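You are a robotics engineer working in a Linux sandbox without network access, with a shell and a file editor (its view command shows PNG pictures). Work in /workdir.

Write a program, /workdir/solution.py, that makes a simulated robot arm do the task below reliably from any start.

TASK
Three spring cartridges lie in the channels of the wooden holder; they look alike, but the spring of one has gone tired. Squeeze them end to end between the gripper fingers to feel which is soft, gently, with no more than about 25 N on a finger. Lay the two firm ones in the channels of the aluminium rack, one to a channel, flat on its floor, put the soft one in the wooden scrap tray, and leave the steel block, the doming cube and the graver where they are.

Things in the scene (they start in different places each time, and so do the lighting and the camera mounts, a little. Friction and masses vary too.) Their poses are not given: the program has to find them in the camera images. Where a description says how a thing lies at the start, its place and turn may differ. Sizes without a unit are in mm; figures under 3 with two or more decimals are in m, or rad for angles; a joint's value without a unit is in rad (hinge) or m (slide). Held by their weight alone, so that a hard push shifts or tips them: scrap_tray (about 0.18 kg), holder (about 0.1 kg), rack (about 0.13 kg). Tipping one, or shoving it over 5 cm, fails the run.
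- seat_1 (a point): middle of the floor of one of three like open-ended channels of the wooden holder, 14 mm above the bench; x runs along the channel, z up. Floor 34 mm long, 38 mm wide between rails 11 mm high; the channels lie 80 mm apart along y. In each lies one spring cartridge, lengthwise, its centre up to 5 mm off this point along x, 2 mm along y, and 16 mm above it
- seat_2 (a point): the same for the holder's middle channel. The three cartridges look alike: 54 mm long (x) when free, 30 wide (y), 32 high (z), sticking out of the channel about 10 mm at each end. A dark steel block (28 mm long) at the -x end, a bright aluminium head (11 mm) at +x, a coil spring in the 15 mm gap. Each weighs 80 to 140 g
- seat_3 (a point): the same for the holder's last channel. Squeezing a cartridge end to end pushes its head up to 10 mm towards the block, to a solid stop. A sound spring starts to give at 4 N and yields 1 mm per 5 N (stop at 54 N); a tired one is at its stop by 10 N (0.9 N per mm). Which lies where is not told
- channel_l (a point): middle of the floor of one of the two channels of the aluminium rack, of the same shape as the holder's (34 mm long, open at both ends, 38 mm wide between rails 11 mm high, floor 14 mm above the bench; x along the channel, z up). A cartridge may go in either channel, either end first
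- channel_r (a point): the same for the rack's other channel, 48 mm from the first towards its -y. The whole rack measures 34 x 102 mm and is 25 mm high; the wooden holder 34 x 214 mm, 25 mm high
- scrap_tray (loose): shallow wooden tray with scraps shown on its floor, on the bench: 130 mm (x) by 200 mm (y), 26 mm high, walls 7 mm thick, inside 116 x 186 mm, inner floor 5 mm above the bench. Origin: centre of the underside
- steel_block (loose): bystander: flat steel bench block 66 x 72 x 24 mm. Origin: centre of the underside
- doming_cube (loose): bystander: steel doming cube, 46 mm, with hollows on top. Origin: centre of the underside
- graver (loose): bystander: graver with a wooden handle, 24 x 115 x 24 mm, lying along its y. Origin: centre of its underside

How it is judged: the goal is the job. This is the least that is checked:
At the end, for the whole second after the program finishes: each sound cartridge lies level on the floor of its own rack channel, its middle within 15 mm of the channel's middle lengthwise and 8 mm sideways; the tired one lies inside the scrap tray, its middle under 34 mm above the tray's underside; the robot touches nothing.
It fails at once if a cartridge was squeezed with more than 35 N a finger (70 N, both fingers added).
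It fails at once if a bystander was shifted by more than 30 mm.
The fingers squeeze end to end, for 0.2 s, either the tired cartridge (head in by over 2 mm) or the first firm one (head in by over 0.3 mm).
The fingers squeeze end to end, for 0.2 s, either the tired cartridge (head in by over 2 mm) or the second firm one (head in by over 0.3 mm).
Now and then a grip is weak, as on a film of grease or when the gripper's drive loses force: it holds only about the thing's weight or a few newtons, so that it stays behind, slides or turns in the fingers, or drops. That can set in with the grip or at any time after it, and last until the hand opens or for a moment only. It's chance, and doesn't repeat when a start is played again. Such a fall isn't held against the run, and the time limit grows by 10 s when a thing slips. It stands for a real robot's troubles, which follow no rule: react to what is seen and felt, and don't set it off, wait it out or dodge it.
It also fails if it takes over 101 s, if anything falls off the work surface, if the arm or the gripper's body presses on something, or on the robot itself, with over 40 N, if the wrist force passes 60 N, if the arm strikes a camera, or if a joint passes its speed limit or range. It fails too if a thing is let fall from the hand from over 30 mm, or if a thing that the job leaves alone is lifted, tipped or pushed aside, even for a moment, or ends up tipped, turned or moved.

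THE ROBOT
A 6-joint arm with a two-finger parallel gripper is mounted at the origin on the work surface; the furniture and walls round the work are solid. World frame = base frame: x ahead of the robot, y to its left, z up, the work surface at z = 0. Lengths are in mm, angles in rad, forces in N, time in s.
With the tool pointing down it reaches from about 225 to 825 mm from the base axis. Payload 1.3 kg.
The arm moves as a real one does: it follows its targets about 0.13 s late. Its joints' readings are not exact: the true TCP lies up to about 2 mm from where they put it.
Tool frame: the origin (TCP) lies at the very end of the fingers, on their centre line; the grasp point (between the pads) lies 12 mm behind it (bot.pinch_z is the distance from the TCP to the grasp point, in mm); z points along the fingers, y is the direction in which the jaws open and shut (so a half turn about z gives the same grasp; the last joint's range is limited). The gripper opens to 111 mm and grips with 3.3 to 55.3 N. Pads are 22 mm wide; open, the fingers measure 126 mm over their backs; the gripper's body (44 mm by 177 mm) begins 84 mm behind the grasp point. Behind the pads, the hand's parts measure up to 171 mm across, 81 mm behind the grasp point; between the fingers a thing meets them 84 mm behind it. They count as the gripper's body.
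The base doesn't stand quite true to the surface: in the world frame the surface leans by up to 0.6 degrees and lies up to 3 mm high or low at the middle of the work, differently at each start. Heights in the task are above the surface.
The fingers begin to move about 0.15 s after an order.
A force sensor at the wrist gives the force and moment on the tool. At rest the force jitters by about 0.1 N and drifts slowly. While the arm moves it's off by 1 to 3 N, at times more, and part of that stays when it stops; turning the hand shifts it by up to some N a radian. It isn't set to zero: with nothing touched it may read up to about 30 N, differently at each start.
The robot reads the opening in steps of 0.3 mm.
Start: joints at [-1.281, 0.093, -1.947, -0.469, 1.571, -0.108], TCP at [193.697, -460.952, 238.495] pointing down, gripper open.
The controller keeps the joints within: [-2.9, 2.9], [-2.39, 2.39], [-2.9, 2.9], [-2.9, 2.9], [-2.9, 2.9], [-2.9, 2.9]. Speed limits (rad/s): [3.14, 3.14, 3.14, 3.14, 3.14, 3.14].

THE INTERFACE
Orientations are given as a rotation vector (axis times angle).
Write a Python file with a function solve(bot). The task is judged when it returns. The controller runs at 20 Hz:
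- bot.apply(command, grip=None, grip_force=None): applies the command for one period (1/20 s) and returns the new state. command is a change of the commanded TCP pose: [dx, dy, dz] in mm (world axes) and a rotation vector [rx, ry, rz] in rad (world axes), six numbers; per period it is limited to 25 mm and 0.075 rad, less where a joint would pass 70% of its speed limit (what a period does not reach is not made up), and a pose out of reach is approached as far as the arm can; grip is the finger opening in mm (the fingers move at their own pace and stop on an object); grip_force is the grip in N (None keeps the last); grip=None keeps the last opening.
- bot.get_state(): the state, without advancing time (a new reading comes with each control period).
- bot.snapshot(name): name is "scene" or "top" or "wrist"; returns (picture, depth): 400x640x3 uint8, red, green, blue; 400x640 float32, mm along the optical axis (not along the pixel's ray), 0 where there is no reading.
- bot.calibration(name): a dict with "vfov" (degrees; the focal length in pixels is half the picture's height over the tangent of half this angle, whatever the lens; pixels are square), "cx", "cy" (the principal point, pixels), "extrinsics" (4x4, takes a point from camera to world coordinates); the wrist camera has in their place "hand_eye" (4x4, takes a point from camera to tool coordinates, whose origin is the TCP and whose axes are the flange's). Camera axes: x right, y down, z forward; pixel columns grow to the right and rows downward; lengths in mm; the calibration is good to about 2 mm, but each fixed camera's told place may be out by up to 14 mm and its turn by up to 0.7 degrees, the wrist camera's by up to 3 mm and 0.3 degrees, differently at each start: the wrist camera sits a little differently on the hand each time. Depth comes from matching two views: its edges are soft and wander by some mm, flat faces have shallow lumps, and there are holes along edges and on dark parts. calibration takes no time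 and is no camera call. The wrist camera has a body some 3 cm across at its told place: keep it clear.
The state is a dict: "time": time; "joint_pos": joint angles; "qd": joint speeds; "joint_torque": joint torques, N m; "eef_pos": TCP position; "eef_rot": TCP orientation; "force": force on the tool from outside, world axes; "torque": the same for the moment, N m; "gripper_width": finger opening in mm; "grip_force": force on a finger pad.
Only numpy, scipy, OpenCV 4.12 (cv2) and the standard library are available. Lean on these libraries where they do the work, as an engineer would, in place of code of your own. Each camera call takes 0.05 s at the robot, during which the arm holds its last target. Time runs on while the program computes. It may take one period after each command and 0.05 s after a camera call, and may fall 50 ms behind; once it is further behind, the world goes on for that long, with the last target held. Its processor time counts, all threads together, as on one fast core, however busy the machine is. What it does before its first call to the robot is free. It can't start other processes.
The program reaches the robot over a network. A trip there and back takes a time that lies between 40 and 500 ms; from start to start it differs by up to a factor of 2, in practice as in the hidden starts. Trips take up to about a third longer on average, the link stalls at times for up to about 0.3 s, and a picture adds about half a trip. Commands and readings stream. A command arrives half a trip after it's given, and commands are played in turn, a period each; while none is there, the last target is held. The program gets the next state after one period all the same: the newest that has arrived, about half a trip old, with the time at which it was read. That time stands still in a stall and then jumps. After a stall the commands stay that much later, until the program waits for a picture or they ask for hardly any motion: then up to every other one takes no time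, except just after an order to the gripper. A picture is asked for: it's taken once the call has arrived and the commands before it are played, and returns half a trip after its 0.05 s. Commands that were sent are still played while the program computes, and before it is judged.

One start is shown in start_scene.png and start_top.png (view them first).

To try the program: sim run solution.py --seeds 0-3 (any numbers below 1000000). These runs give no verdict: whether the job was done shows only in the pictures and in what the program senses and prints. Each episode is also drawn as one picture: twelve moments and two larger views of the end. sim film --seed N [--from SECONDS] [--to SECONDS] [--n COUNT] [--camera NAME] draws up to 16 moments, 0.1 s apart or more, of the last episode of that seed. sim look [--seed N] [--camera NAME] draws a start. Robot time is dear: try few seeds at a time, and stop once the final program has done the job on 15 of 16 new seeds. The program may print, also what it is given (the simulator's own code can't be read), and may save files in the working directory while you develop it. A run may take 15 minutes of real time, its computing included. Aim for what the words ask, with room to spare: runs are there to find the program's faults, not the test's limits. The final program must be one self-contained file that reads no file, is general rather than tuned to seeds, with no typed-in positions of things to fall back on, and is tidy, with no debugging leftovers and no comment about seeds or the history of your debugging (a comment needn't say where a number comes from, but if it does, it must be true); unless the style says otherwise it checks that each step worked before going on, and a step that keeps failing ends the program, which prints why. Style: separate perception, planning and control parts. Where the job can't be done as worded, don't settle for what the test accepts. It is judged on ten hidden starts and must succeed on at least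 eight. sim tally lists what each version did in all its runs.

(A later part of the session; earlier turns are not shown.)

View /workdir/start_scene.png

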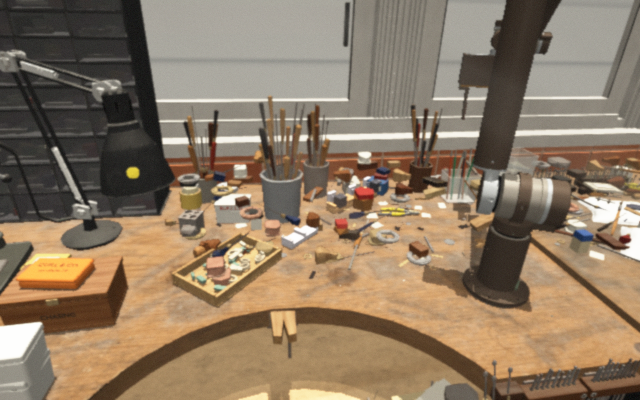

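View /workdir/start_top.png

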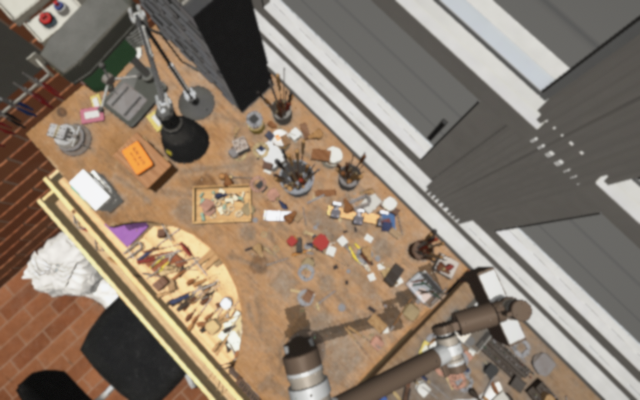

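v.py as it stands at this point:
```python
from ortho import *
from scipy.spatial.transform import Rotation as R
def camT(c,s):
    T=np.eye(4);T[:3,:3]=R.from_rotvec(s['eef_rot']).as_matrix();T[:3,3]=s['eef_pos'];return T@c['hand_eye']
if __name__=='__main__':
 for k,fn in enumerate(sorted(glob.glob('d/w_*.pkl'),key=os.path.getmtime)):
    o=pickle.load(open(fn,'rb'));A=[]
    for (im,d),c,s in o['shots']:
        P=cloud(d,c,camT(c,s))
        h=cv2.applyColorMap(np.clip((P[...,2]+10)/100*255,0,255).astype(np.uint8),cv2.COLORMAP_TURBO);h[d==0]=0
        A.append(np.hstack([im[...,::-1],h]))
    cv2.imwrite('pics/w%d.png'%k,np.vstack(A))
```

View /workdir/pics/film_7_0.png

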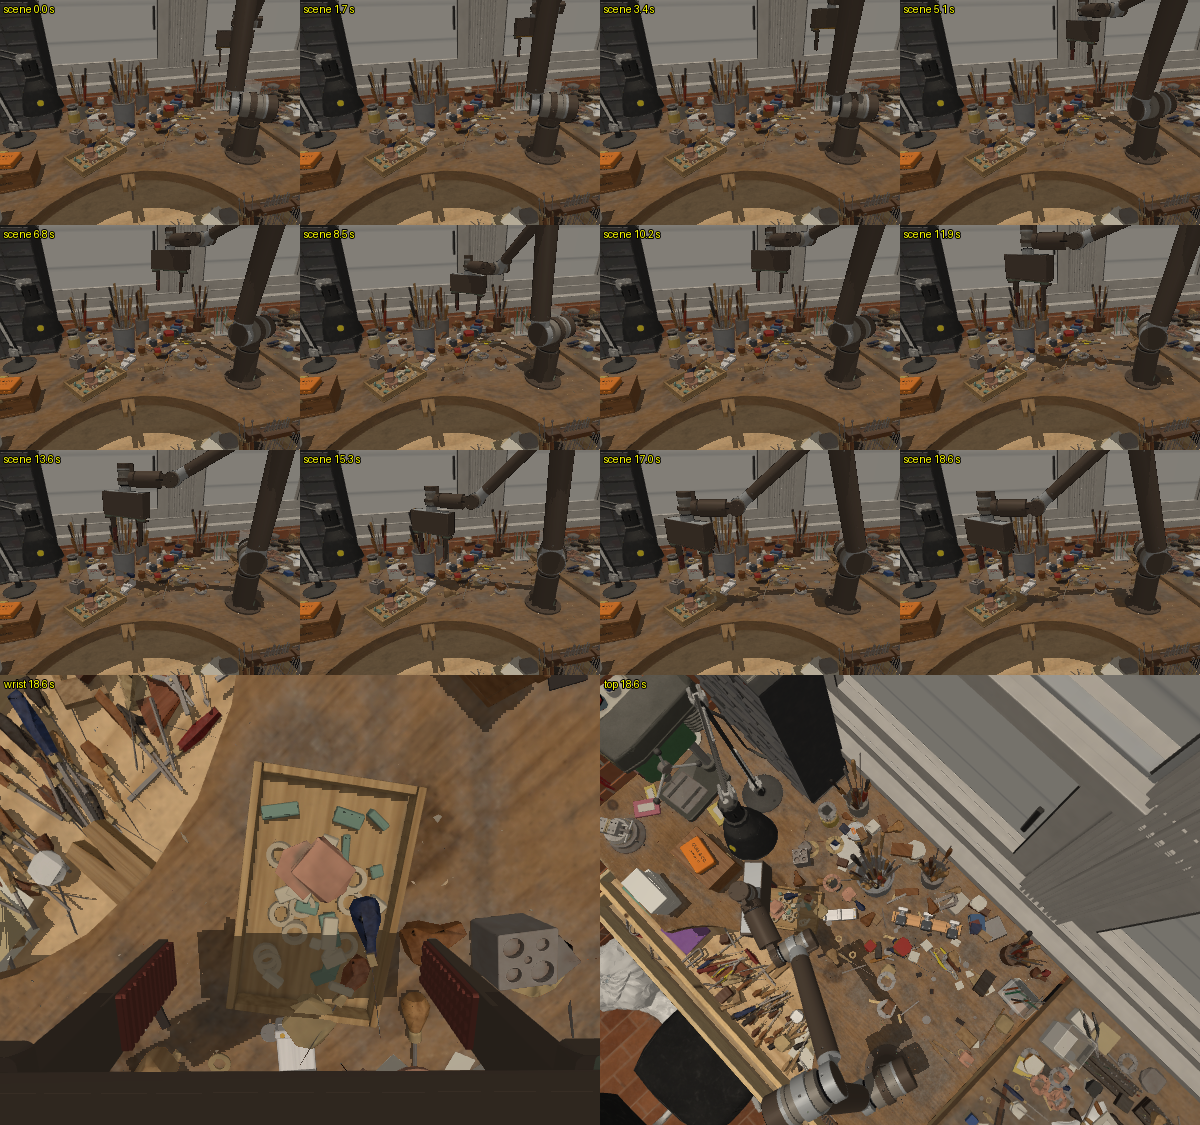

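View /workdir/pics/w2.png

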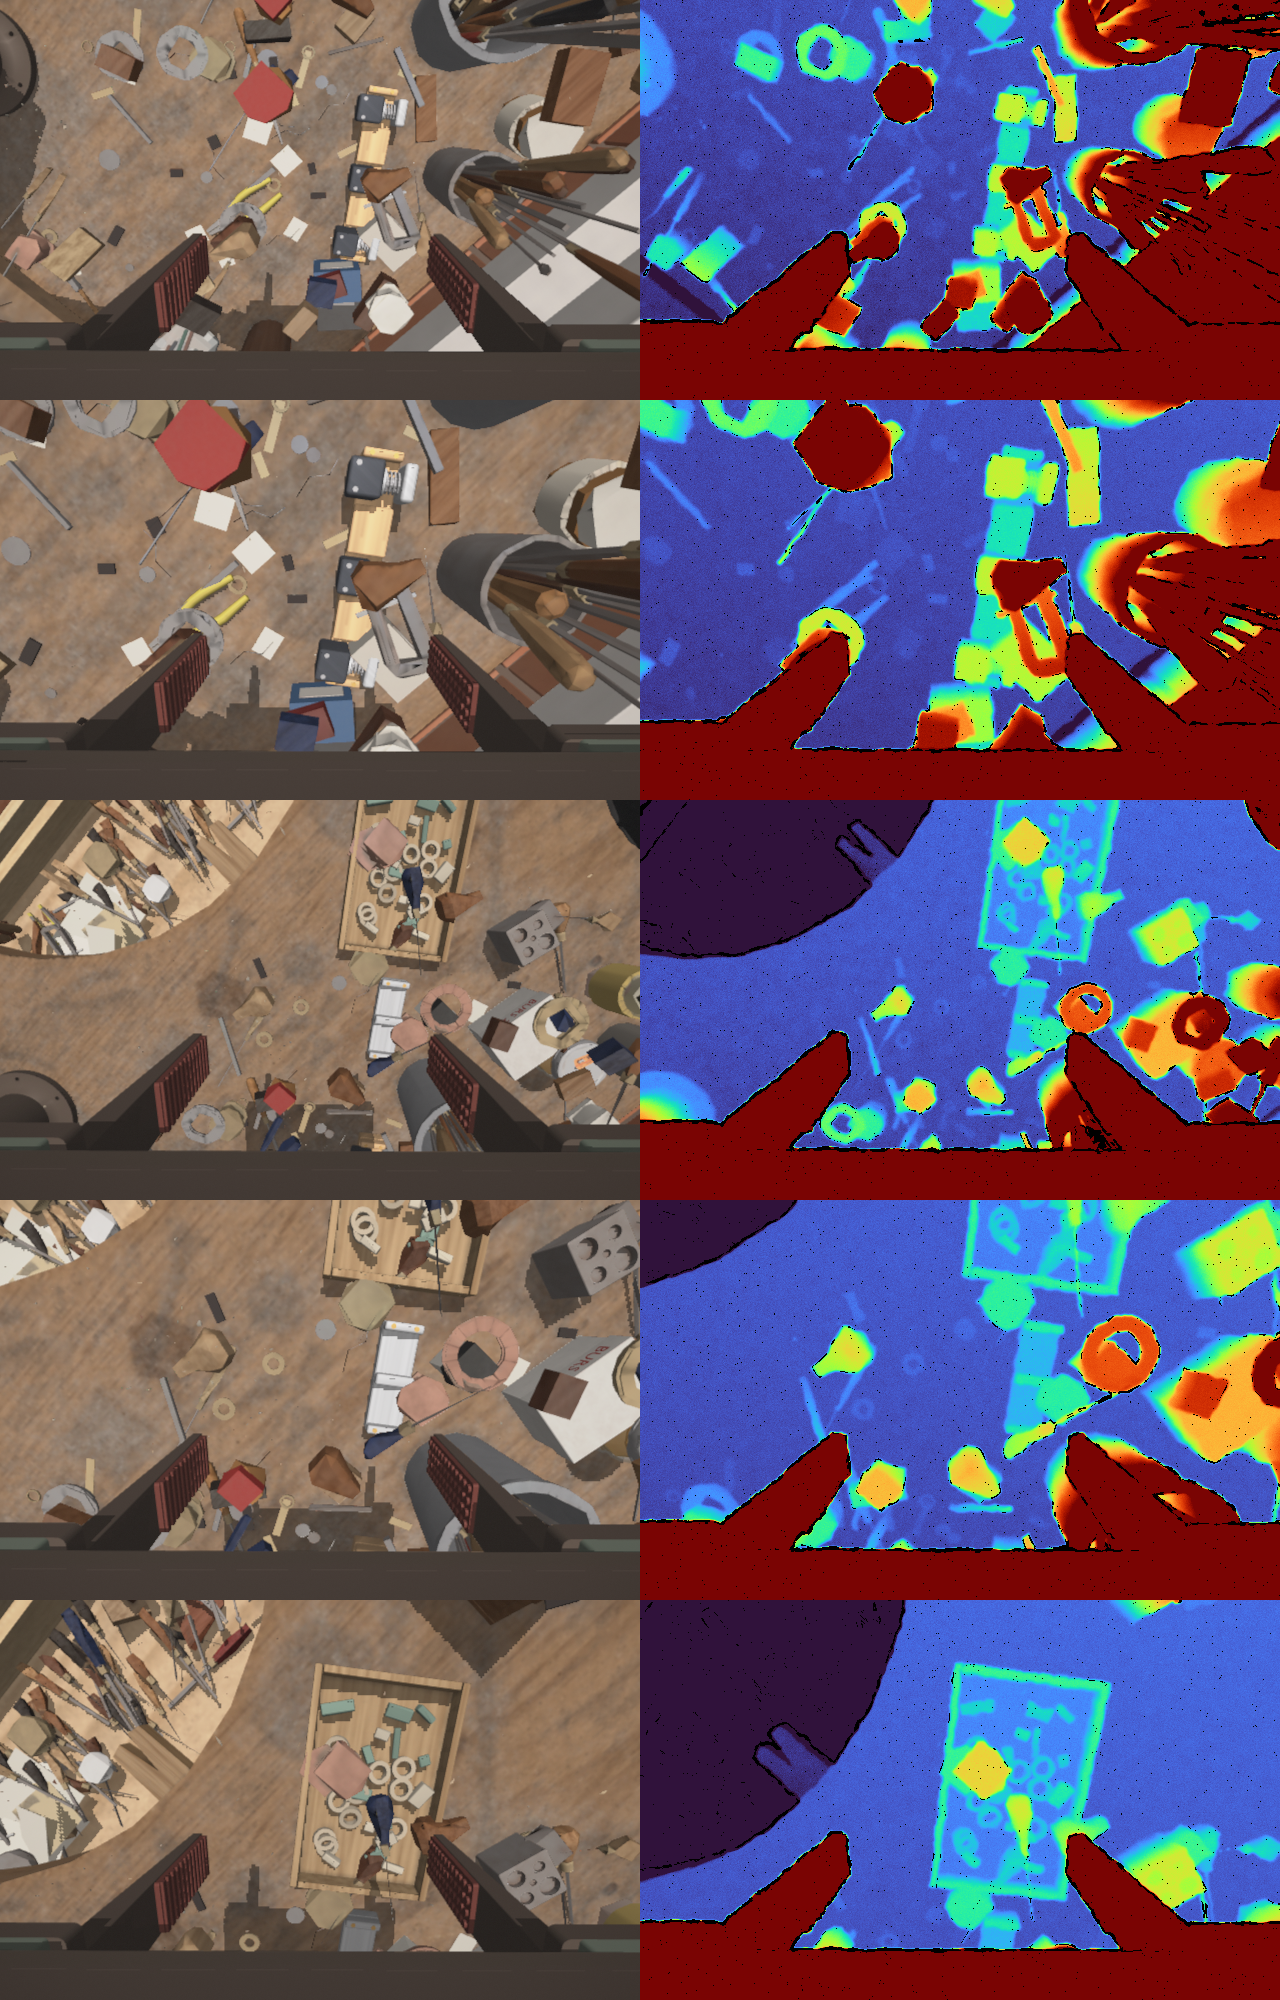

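```bash
cd /workdir; cat > z.py <<'E'
from v import *
fs=sorted(glob.glob('d/w_*.pkl'),key=os.path.getmtime)
o=pickle.load(open(fs[0],'rb'));A=[]
for k,(x,y) in ((1,(280,10)),(3,(290,100))):
    (im,d),c,s=o['shots'][k];P=cloud(d,c,camT(c,s))
    h=cv2.applyColorMap(np.clip((P[...,2]+5)/65*255,0,255).astype(np.uint8),cv2.COLORMAP_TURBO);h[d==0]=0
    A.append(np.hstack([cv2.resize(a[y:y+135,x:x+130],None,fx=5,fy=5,interpolation=cv2.INTER_NEAREST) for a in (im[...,::-1],h)]))
    print(P[y:y+135:2,x+55,2].round(0)); print(P[y+45,x:x+130,2].round(0))
cv2.imwrite('pics/a.png',np.vstack(A))
E
python3 z.py; for s in 10 11 12 13 14 15 16 17 18 19 20 21; do sim look --seed $s --camera top; done; ls pics
```

View /workdir/pics/a.png

```text
[ 3.  4.  3.  5. 12. 25. 31. 30. 30. 29. 36. 47. 51. 51. 52. 51. 50. 51.
 52. 51. 51. 50. 50. 50. 48. 51. 51. 51. 51. 50. 50. 49. 42. 33. 23. 27.
 29. 29. 30. 28. 30. 29. 29. 29. 31. 29. 28. 30. 30. 29. 28. 29. 31. 30.
 29. 29. 29. 29. 29. 30. 30. 26. 21. 20. 19. 20. 18. 20.]
[ 5.  4.  3.  4.  4.  5.  5.  5.  4.  4.  4.  4.  5.  7.  5.  5.  4.  3.
  5.  4.  3.  5.  4.  5.  6.  7.  7.  6.  5.  6.  7. 11. 22. 36. 46. 49.
 50. 51. 51. 52. 53. 51. 52. 50. 51. 52. 52. 52. 50. 51. 51. 50. 50. 52.
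 51. 51. 51. 50. 51. 51. 51. 49. 50. 49. 51. 51. 52. 50. 51. 48. 47. 46.
 46. 43. 44. 41. 41. 38. 36. 39. 38. 34. 37. 36. 36. 38. 40. 43. 44. 46.
 49. 50. 50. 49. 51. 50. 50. 51. 50. 51. 50. 50. 47. 39. 25. 11.  6.  4.
  3.  4.  3.  2.  3.  4.  4.  5.  5.  4.  4.  3.  5.  4.  5.  5.  4.  4.
  4.  3.  3.  3.]
[32. 34. 32. 32. 32. 32. 33. 32. 32. 30. 23. 20. 21. 20. 21. 19. 19. 21.
 19. 19. 20. 19. 20. 20. 20. 20. 20. 19. 19. 19. 20. 21. 24. 28. 30. 31.
 30. 30. 25. 20. 20. 20. 20. 19. 19. 18. 19. 19. 19. 18. 20. 19. 19. 19.
 20. 20. 19. 21. 23. 27. 29. 31. 31. 28. 10.  5.  5.  5.]
[  6.   5.   6.   6.   6.   5.   6.   5.   5.   6.   5.   7.   6.   5.
   4.   6.   4.   6.   4.   7.   6.   5.   7.   5.   6.   5.   4.   6.
   6.   5.   6.   5.   6.   5.   5.   5.   5.   6.   5.   8.   9.  13.
  19.  18.  19.  18.  20.  21.  19.  20.  20.  19.  20.  20.  20.  20.
  19.  19.  19.  19.  19.  20.  20.  19.  20.  19.  20.  20.  20.  21.
  20.  19.  19.  21.  20.  19.  18.  20.  17.  15.  11.   7.   6.   5.
   5.   4.   5.   5.   5.   6.   6.   5.   5.   5.   4.   4.   5.   4.
   5.   6.   4.   5.   6.   5.   5.   5.   3.   4.   4.   5.   4.   5.
   5.   6.   5.   4.   5.   5.   3.   5.   5.   4.   4.   6.   4. 328.
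   6.   5.   5.   4.]
picture: /workdir/pics/look_2.png
picture: /workdir/pics/look_3.png
picture: /workdir/pics/look_4.png
picture: /workdir/pics/look_5.png
picture: /workdir/pics/look_6.png
picture: /workdir/pics/look_7.png
picture: /workdir/pics/look_8.png
picture: /workdir/pics/look_9.png
picture: /workdir/pics/look_10.png
picture: /workdir/pics/look_11.png
picture: /workdir/pics/look_12.png
picture: /workdir/pics/look_13.png
a.png
b.png
c.png
film_7_0.png
film_7_1.png
film_7_2.png
look_10.png
look_11.png
look_12.png
look_13.png
look_2.png
look_3.png
look_4.png
look_5.png
look_6.png
look_7.png
look_8.png
look_9.png
w0.png
w1.png
w2.png
```

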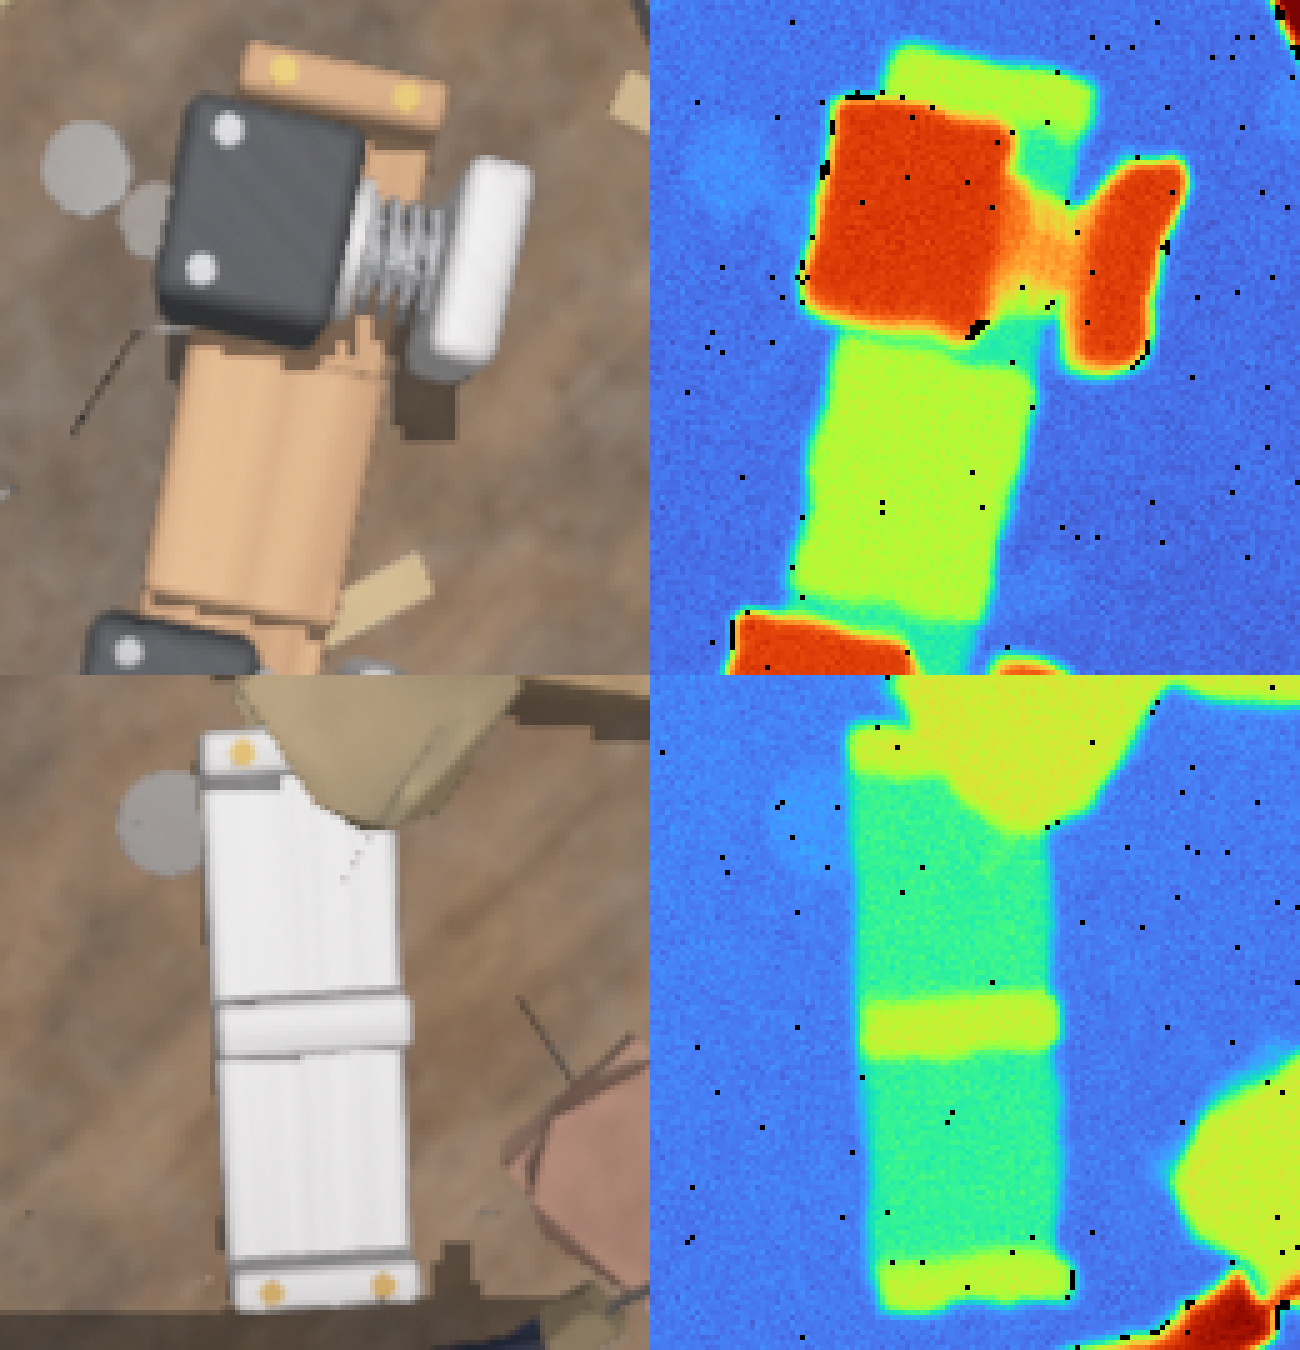

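```bash
cd /workdir; python3 -c "
import cv2,numpy as np
A=[cv2.imread('pics/look_%d.png'%i) for i in range(2,14)];print(A[0].shape)
s=A[0].shape[1]/640
A=[cv2.resize(a[int(130*s):int(260*s),int(160*s):int(440*s)],(616,286),interpolation=cv2.INTER_CUBIC) for a in A]
cv2.imwrite('pics/a.png',np.vstack([np.hstack(A[i:i+3]) for i in range(0,12,3)]))"
```

View /workdir/pics/a.png

```text
(400, 640, 3)
```

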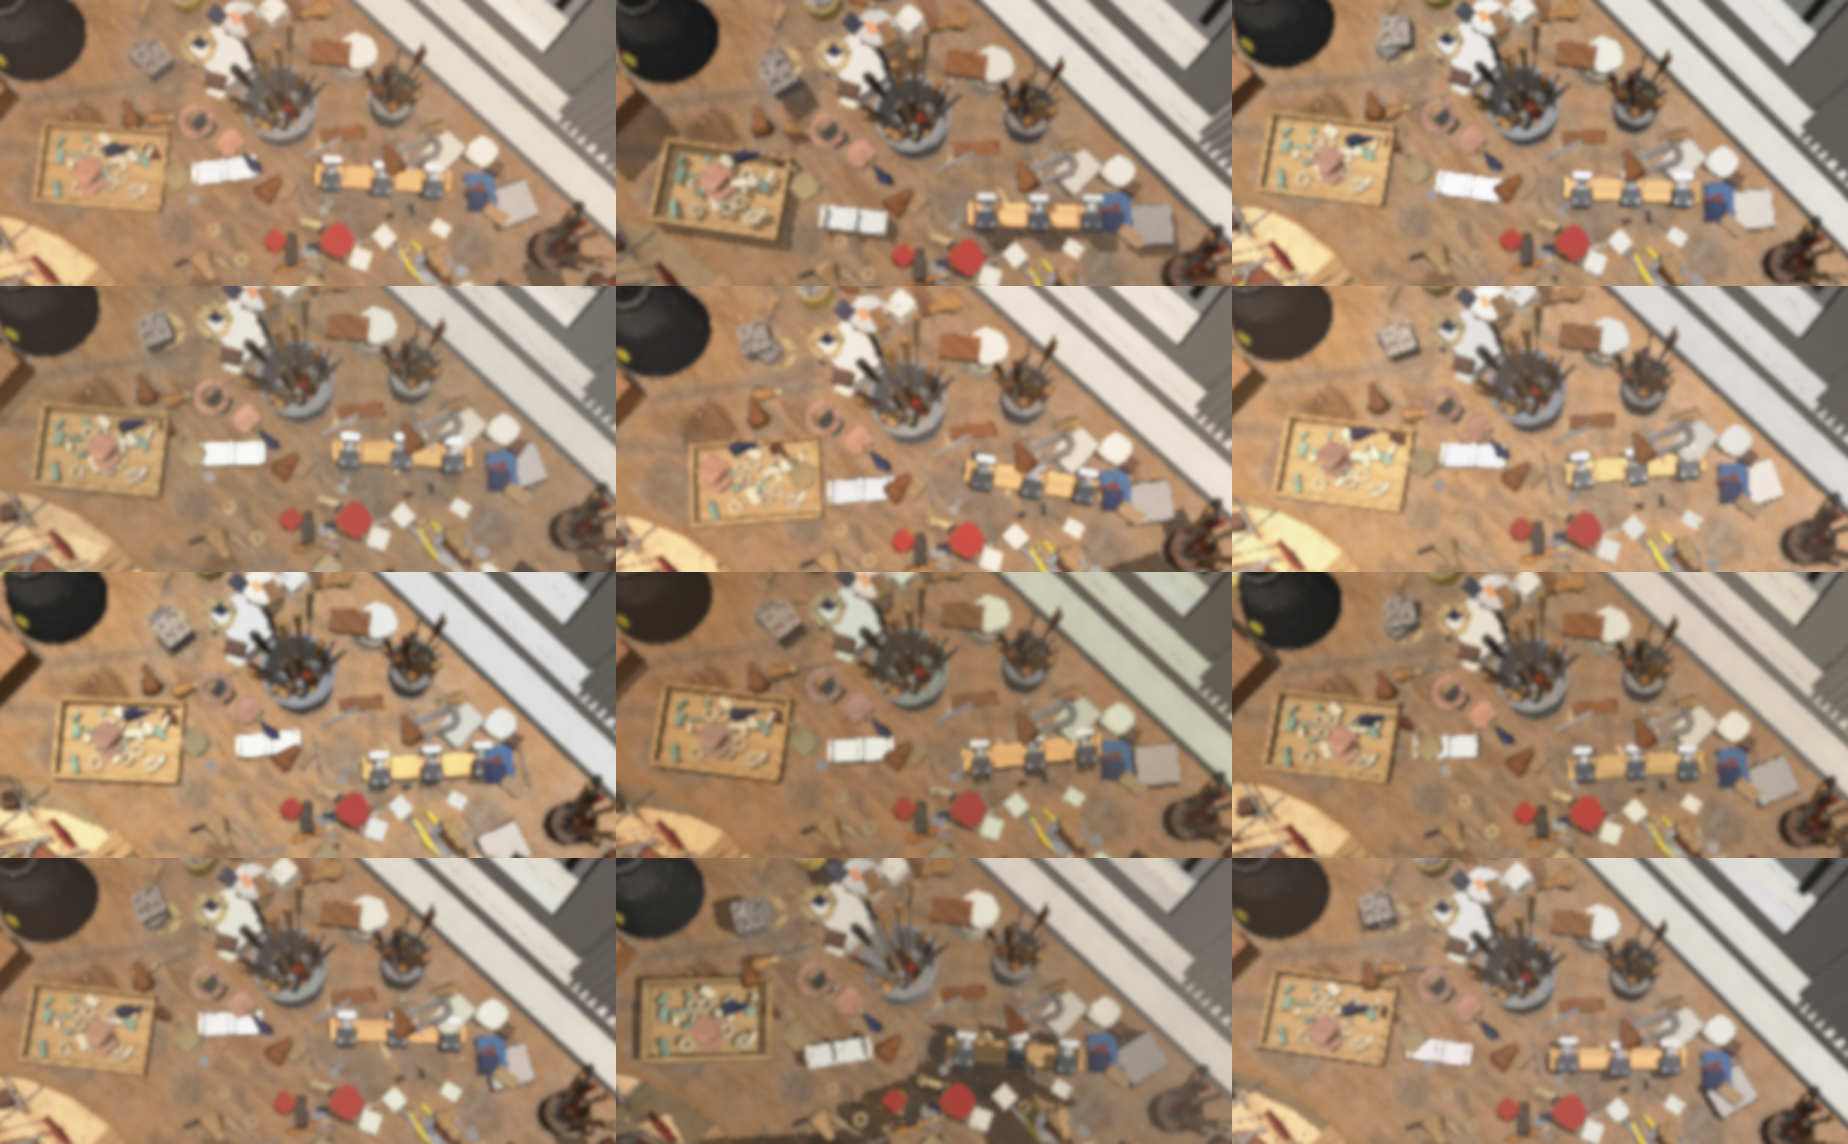

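```bash
cd /workdir; cat > p1.py <<'E'
"""Sort three spring cartridges by feel: the firm ones to the rack, the tired one to the scrap tray.

Perception fits box models to the wrist camera's depth, planning turns the poses found into hand
poses and routes, control streams them to the arm, and the job at the end ties the three together.
Lengths are in mm, angles in rad, forces in N. Poses are 4x4 matrices. Poses of things are in the
bench frame: the world's x and y, with z measured from the (slightly leaning) bench.
"""
import cv2
import numpy as np
from scipy import ndimage, optimize
from scipy.spatial.transform import Rotation

cv2.setNumThreads(1)


class JobError(Exception):
    """A step that cannot be made to work."""


# ---------------------------------------------------------------------------------------------
# Geometry, and the things as unions of boxes (x0, x1, y0, y1, z0, z1)
# ---------------------------------------------------------------------------------------------

LENGTH, WIDTH, HEIGHT = 54.0, 30.0, 32.0
BLOCK_LENGTH, HEAD_LENGTH = 28.0, 11.0
FLOOR, RAIL_TOP, TRAY_FLOOR = 14.0, 25.0, 5.0
SEATS_Y = (-80.0, 0.0, 80.0)
CHANNELS_Y = (-24.0, 24.0)


def pose(position=(0, 0, 0), rotvec=(0, 0, 0)):
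    matrix = np.eye(4)
    matrix[:3, :3] = Rotation.from_rotvec(rotvec).as_matrix()
    matrix[:3, 3] = position
    return matrix


def shifted(start, offset):
    return pose(offset) @ start


def transform(matrix, points):
    return points @ matrix[:3, :3].T + matrix[:3, 3]


def heading(matrix):
    return np.arctan2(matrix[1, 0], matrix[0, 0])


def cartridge_boxes(length=LENGTH):
    """Block, head and spring; the origin is the cartridge's middle."""
    end, y, z = length / 2, WIDTH / 2, HEIGHT / 2
    return np.array([[-end, BLOCK_LENGTH - end, -y, y, -z, z],
                     [end - HEAD_LENGTH, end, -y, y, -z, z],
                     [BLOCK_LENGTH - end, end - HEAD_LENGTH, -7, 7, -7, 7]])


def channel_boxes(span, channels):
    """A base with rails on either side of each channel."""
    edges = [-span / 2] + [y + side for y in channels for side in (-19, 19)] + [span / 2]
    rails = [[-17, 17, a, b, FLOOR, RAIL_TOP] for a, b in zip(edges[::2], edges[1::2])]
    return np.array([[-17, 17, -span / 2, span / 2, 0, FLOOR]] + rails)


def in_channel(fixture, y):
    """Pose of a cartridge lying in the middle of a channel."""
    return fixture @ pose((0, y, FLOOR + HEIGHT / 2))


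CARTRIDGE = cartridge_boxes()
RACK = channel_boxes(102, CHANNELS_Y)
HOLDER = channel_boxes(214, SEATS_Y)
FULL_HOLDER = np.vstack([HOLDER] + [CARTRIDGE + np.repeat([0, y, FLOOR + HEIGHT / 2], 2)
                                    for y in SEATS_Y])
TRAY_WALLS = np.array([[-65, -58, -100, 100, 0, 26], [58, 65, -100, 100, 0, 26],
                       [-65, 65, -100, -93, 0, 26], [-65, 65, 93, 100, 0, 26]], float)


# ---------------------------------------------------------------------------------------------
# Perception
# ---------------------------------------------------------------------------------------------

class View:
    """A wrist picture; `camera` takes points from the camera to the frame that is worked in."""

    def __init__(self, picture, depth, calibration, camera):
        focal = depth.shape[0] / 2 / np.tan(np.radians(calibration["vfov"]) / 2)
        self.lens = np.array([[focal, 0, calibration["cx"]], [0, focal, calibration["cy"]], [0, 0, 1]])
        rows, columns = np.indices(depth.shape, dtype=np.float32)
        self.rays = np.dstack([(columns - calibration["cx"]) / focal, (rows - calibration["cy"]) / focal,
                               np.ones_like(rows)]).astype(np.float32)
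        self.picture, self.camera = picture, camera
        self.depth = np.where(depth > 0, depth, np.nan).astype(np.float32)
        self.bench = None

    def points(self, step=1):
        return transform(self.camera, self.rays[::step, ::step] * self.depth[::step, ::step, None])

    def project(self, points):
        """Pixels and depths of points."""
        local = transform(np.linalg.inv(self.camera), points) @ self.lens.T
        return local[..., :2] / np.maximum(local[..., 2:], 1.0), local[..., 2]

    def level(self):
        """Find the bench, z = bench . (x, y, 1), and change over to the bench frame."""
        points = self.points(4).reshape(-1, 3)
        points = points[np.abs(points[:, 2]) < 12]
        if len(points) < 300:
            raise JobError("the bench is not in view")
        basis = np.c_[points[:, :2], np.ones(len(points))]
        self.bench = np.array([0, 0, np.median(points[:, 2])])
        for band in (5, 3, 2, 1.5, 1.5):
            near = np.abs(points[:, 2] - basis @ self.bench) < band
            self.bench = np.linalg.lstsq(basis[near], points[near, 2], rcond=None)[0]
        shear = np.eye(4)
        shear[2, [0, 1, 3]] = -self.bench
        self.camera = shear @ self.camera
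        return self

    def window(self, boxes, where, margin):
        """The part of the picture that the boxes cover, with a margin in pixels."""
        low, high = boxes[:, ::2].min(0), boxes[:, 1::2].max(0)
        corners = np.where(np.indices((2, 2, 2)).reshape(3, -1).T, high, low)
        pixels = self.project(transform(where, corners))[0]
        size = self.depth.shape[::-1]
        first = np.clip(pixels.min(0) - margin, 0, size).astype(int)
        last = np.clip(pixels.max(0) + margin + 1, 0, size).astype(int)
        return np.s_[first[1]:last[1], first[0]:last[0]]

    def render(self, boxes, where, window):
        """Depth of the boxes in a window of the picture; infinite where there is none."""
        to_thing = (np.linalg.inv(where) @ self.camera).astype(np.float32)
        rays = self.rays[window]
        slowness = 1 / (np.tensordot(to_thing[:3, :3], rays, (1, 2)) + np.float32(1e-9))
        depth = np.full(rays.shape[:2], np.inf, np.float32)
        for box in boxes.astype(np.float32):
            a = (box[::2] - to_thing[:3, 3])[:, None, None] * slowness
            b = (box[1::2] - to_thing[:3, 3])[:, None, None] * slowness
            enter, leave = np.minimum(a, b).max(0), np.maximum(a, b).min(0)
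            np.minimum(depth, enter, out=depth, where=enter < leave)
        return depth

    def backdrop(self, window, scenery):
        """Depth of the bench and of the known things on it, given as (boxes, pose) pairs."""
        depth = (-self.camera[2, 3] / (self.rays[window] @ self.camera[2, :3])).astype(np.float32)
        for boxes, where in scenery:
            depth = np.minimum(depth, self.render(boxes, where, window))
        return depth


class Survey:
    """Searches the bench in front of the robot for a thing, by the outlines of its top faces."""

    CELL, CORNER, SHAPE = 3.0, (180.0, -450.0), (330, 200)

    def __init__(self, views):
        self.views = views
        self.heights = [view.points()[..., 2].astype(np.float32) for view in views]

    def evidence(self, level):
        """Map: 1 where a face lies at this height, -1 where the camera sees past it, 0 if hidden."""
        cells = np.array([[self.CELL, 0, self.CORNER[0]], [0, self.CELL, self.CORNER[1]],
                          [0, 0, level], [0, 0, 1]])
        votes = []
        for view, height in zip(self.views, self.heights):
            warp = view.lens @ (np.linalg.inv(view.camera) @ cells)[:3]
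            seen = cv2.warpPerspective(height, warp, self.SHAPE[::-1], borderValue=np.nan,
                                       flags=cv2.INTER_NEAREST | cv2.WARP_INVERSE_MAP) - level
            votes.append((np.abs(seen) < 4).astype(np.float32) - (seen < -4))
        return (np.sum(votes, 0) / np.maximum(np.abs(votes).sum(0), 1)).astype(np.float32)

    def find(self, name, boxes, levels, turn):
        """Pose of the thing; `turn` is the angle after which it looks the same again."""
        half = int(np.hypot(*np.abs(boxes[:, :4]).reshape(-1, 2, 2).max((0, 2))) / self.CELL) + 4
        y, x = np.mgrid[-half:half + 1, -half:half + 1] * self.CELL
        top = np.max([b[5] * ((b[0] <= x) & (x <= b[1]) & (b[2] <= y) & (y <= b[3])) for b in boxes], 0)
        layers = []
        for level in levels:
            face = top == level
            around = ndimage.binary_dilation(face, iterations=3) & (top < level)
            template = (face / face.sum() - around / around.sum()) / (2 * len(levels))
            layers.append((np.pad(self.evidence(level), half // 2), template.astype(np.float32)))
        best = (-1.0, None, None)
        for yaw in np.arange(-turn / 2, turn / 2, np.radians(4)):
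            spin = cv2.getRotationMatrix2D((half, half), -np.degrees(yaw), 1)
            score = sum(cv2.matchTemplate(evidence, cv2.warpAffine(template, spin, template.shape),
                                          cv2.TM_CCORR) for evidence, template in layers)
            _, value, _, cell = cv2.minMaxLoc(score)
            best = max(best, (value, cell, yaw), key=lambda entry: entry[0])
        value, cell, yaw = best
        self.last = value
        if value < 0.3:
            raise JobError(f"cannot find the {name}")
        middle = (np.array(cell) + half - half // 2) * self.CELL + self.CORNER
        return pose((*middle, 0), (0, 0, yaw))


FLAT, FREE = [0, 1, 5], [0, 1, 2, 3, 4, 5]


def fit(boxes, guess, views, scenery=(), freedom=FLAT, step=2.5):
    """Refine a pose by comparing drawn depth with measured depth.

    `freedom` picks from x, y, z and the turns about them, in the thing's own axes. A pixel's cost is
    capped, and lower if something stands in front, so clutter that hides the thing does not pull at
    it. A weak pull towards the guess settles whatever cannot be seen.
    """
    patches = []
    for view in views:
        window = view.window(boxes, guess, 12)
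        measured = view.depth[window]
        if measured.size == 0:
            continue
        if view.bench is None:
            behind = np.full_like(measured, view.project(guess[:3, 3])[1] + 35)
            measured = np.minimum(measured, behind)
        else:
            behind = view.backdrop(window, scenery)
        patches.append((view, window, measured, behind))
    lever = np.abs(boxes[:, :4]).max()

    def moved(values):
        change = np.zeros(6)
        change[freedom] = values
        return guess @ pose(change[:3], change[3:] / lever)

    def cost(values):
        where, total = moved(values), 0.3 * values @ values
        for view, window, measured, behind in patches:
            drawn = np.minimum(view.render(boxes, where, window), behind)
            error = np.clip(measured - cv2.GaussianBlur(drawn, (5, 5), 1.1), -7, 7) / 7
            total += np.nansum(np.maximum(error, -0.6 * error))
        return total

    count = len(freedom)
    simplex = step * (np.vstack([np.zeros(count), np.eye(count)]) - 1 / (count + 1))
    result = optimize.minimize(cost, np.zeros(count), method="Nelder-Mead", options={
        "initial_simplex": simplex, "xatol": 0.2, "fatol": np.inf, "maxfev": 30 * count})
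    return moved(result.x)


def agreement(boxes, where, views):
    """Shares of the thing's pixels that show it, and that show what lies behind it instead."""
    errors = []
    for view in views:
        window = view.window(boxes, where, 3)
        if view.depth[window].size:
            drawn = view.render(boxes, where, window)
            inside = ndimage.binary_erosion(np.isfinite(drawn), iterations=2)
            errors.append(view.depth[window][inside] - drawn[inside])
    errors = np.concatenate(errors + [[np.nan]])
    return np.mean(np.abs(errors) < 4), np.mean(errors > 6)
E
cat > t1.py <<'E'
from p1 import *
import pickle,glob,os,time
np.set_printoptions(precision=2,suppress=True)
def draw(view,items):
    im=cv2.resize(view.picture[...,::-1],None,fx=2,fy=2,interpolation=cv2.INTER_CUBIC)
    for boxes,T in items:
        for b in boxes:
            P=np.array([[b[0],b[2],b[5]],[b[1],b[2],b[5]],[b[1],b[3],b[5]],[b[0],b[3],b[5]]])
            px=view.project(transform(T,P))[0]*2+.5
            cv2.polylines(im,[(px*16).astype(np.int32)],True,(0,255,0),1,cv2.LINE_AA,4)
    return im
def sh(T): return np.r_[T[:3,3],np.degrees(heading(T))]
if __name__=='__main__':
  A=[]
  for fn in sorted(glob.glob('d/w_*.pkl'),key=os.path.getmtime):
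    o=pickle.load(open(fn,'rb'));t=time.process_time()
    V=[View(im,d,c,pose(s['eef_pos'],s['eef_rot'])@c['hand_eye']).level() for (im,d),c,s in o['shots']]
    print([v.bench@[440,0,1] for v in V],time.process_time()-t)
    S=Survey([V[0],V[2],V[4]]);items=[]
    for n,b,l,tu,vs in (('h',FULL_HOLDER,(25,46),2*np.pi,V[:2]),('r',RACK,(14,25),np.pi,V[2:4]),('t',TRAY_WALLS,(26,),np.pi,V[4:])):
        t=time.process_time();T=S.find(n,b,l,tu);t1=time.process_time();T2=fit(b,T,vs)
        print(n,S.last,sh(T),sh(T2),[sh(fit(b,T,[v])) for v in vs],np.array(agreement(b,T2,vs)),round(t1-t,2),round((time.process_time()-t1)/2,2))
        items.append((b,T2))
    A.append(np.hstack([draw(V[i],items)[:660,440:940] for i in (1,3,4)]))
  cv2.imwrite('pics/a.png',np.vstack(A))
E
OMP_NUM_THREADS=1 python3 t1.py
```

View /workdir/pics/a.png

```text
[np.float64(4.636625673032352), np.float64(4.280159815577013), np.float64(4.244406942004001), np.float64(4.156476553286189), np.float64(3.994278786286953)] 0.06817751000000005
h 0.6177189350128174 [ 426. -117.    0.  -12.] [ 424.48 -118.39    0.    -14.08] [array([ 424.59, -118.45,    0.  ,  -14.1 ]), array([ 425.65, -118.59,    0.  ,  -13.58])] [0.76 0.11] 0.27 0.37
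r 0.6331315040588379 [450. 150.   0.   2.] [450.59 149.48   0.     3.4 ] [array([449.92, 150.26,   0.  ,   3.55]), array([450.82, 149.41,   0.  ,   3.62])] [0.91 0.01] 0.12 0.04
t 0.5568356513977051 [468. 312.   0. -10.] [468.55 310.18   0.    -8.47] [array([468.55, 310.18,   0.  ,  -8.47])] [0.88 0.02] 0.07 0.11
[np.float64(-0.40705744912518904), np.float64(-0.2921749746845066), np.float64(-0.6362046528803269), np.float64(-0.3665454262900312), np.float64(-0.4910352379425609)] 0.05340567000000007
h 0.46191707253456116 [ 471. -138.    0.    0.] [ 470.91 -137.52    0.      0.43] [array([ 470.75, -137.77,    0.  ,    0.73]), array([ 470.92, -137.39,    0.  ,    0.16])] [0.52 0.03] 0.27 0.21
r 0.6082696318626404 [480. 165.   0.  -2.] [480.87 165.06   0.    -0.84] [array([481.11, 164.81,   0.  ,  -0.85]), array([480.64, 164.5 ,   0.  ,  -0.85])] [0.84 0.01] 0.11 0.04
t 0.5434874892234802 [486. 360.   0.   6.] [485.12 361.14   0.     7.51] [array([485.12, 361.14,   0.  ,   7.51])] [0.87 0.01] 0.07 0.1
[np.float64(-1.235677389751872), np.float64(-1.2427132793572353), np.float64(-1.937270990238131), np.float64(-1.6772579721373533), np.float64(-2.1841145841650538)] 0.05190999699999965
h 0.5298635959625244 [ 459. -138.    0.   -8.] [ 459.   -138.23    0.     -8.57] [array([ 459.09, -137.85,    0.  ,   -8.8 ]), array([ 458.97, -138.26,    0.  ,   -8.57])] [0.68 0.05] 0.27 0.24
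r 0.6076257228851318 [486. 141.   0. -10.] [487.97 137.95   0.    -7.22] [array([486.96, 138.82,   0.  ,  -8.15]), array([487.98, 137.54,   0.  ,  -7.37])] [0.86 0.01] 0.12 0.04
t 0.5359784960746765 [501. 318.   0.  -6.] [500.21 318.67   0.    -7.17] [array([500.21, 318.67,   0.  ,  -7.17])] [0.86 0.01] 0.07 0.09
```

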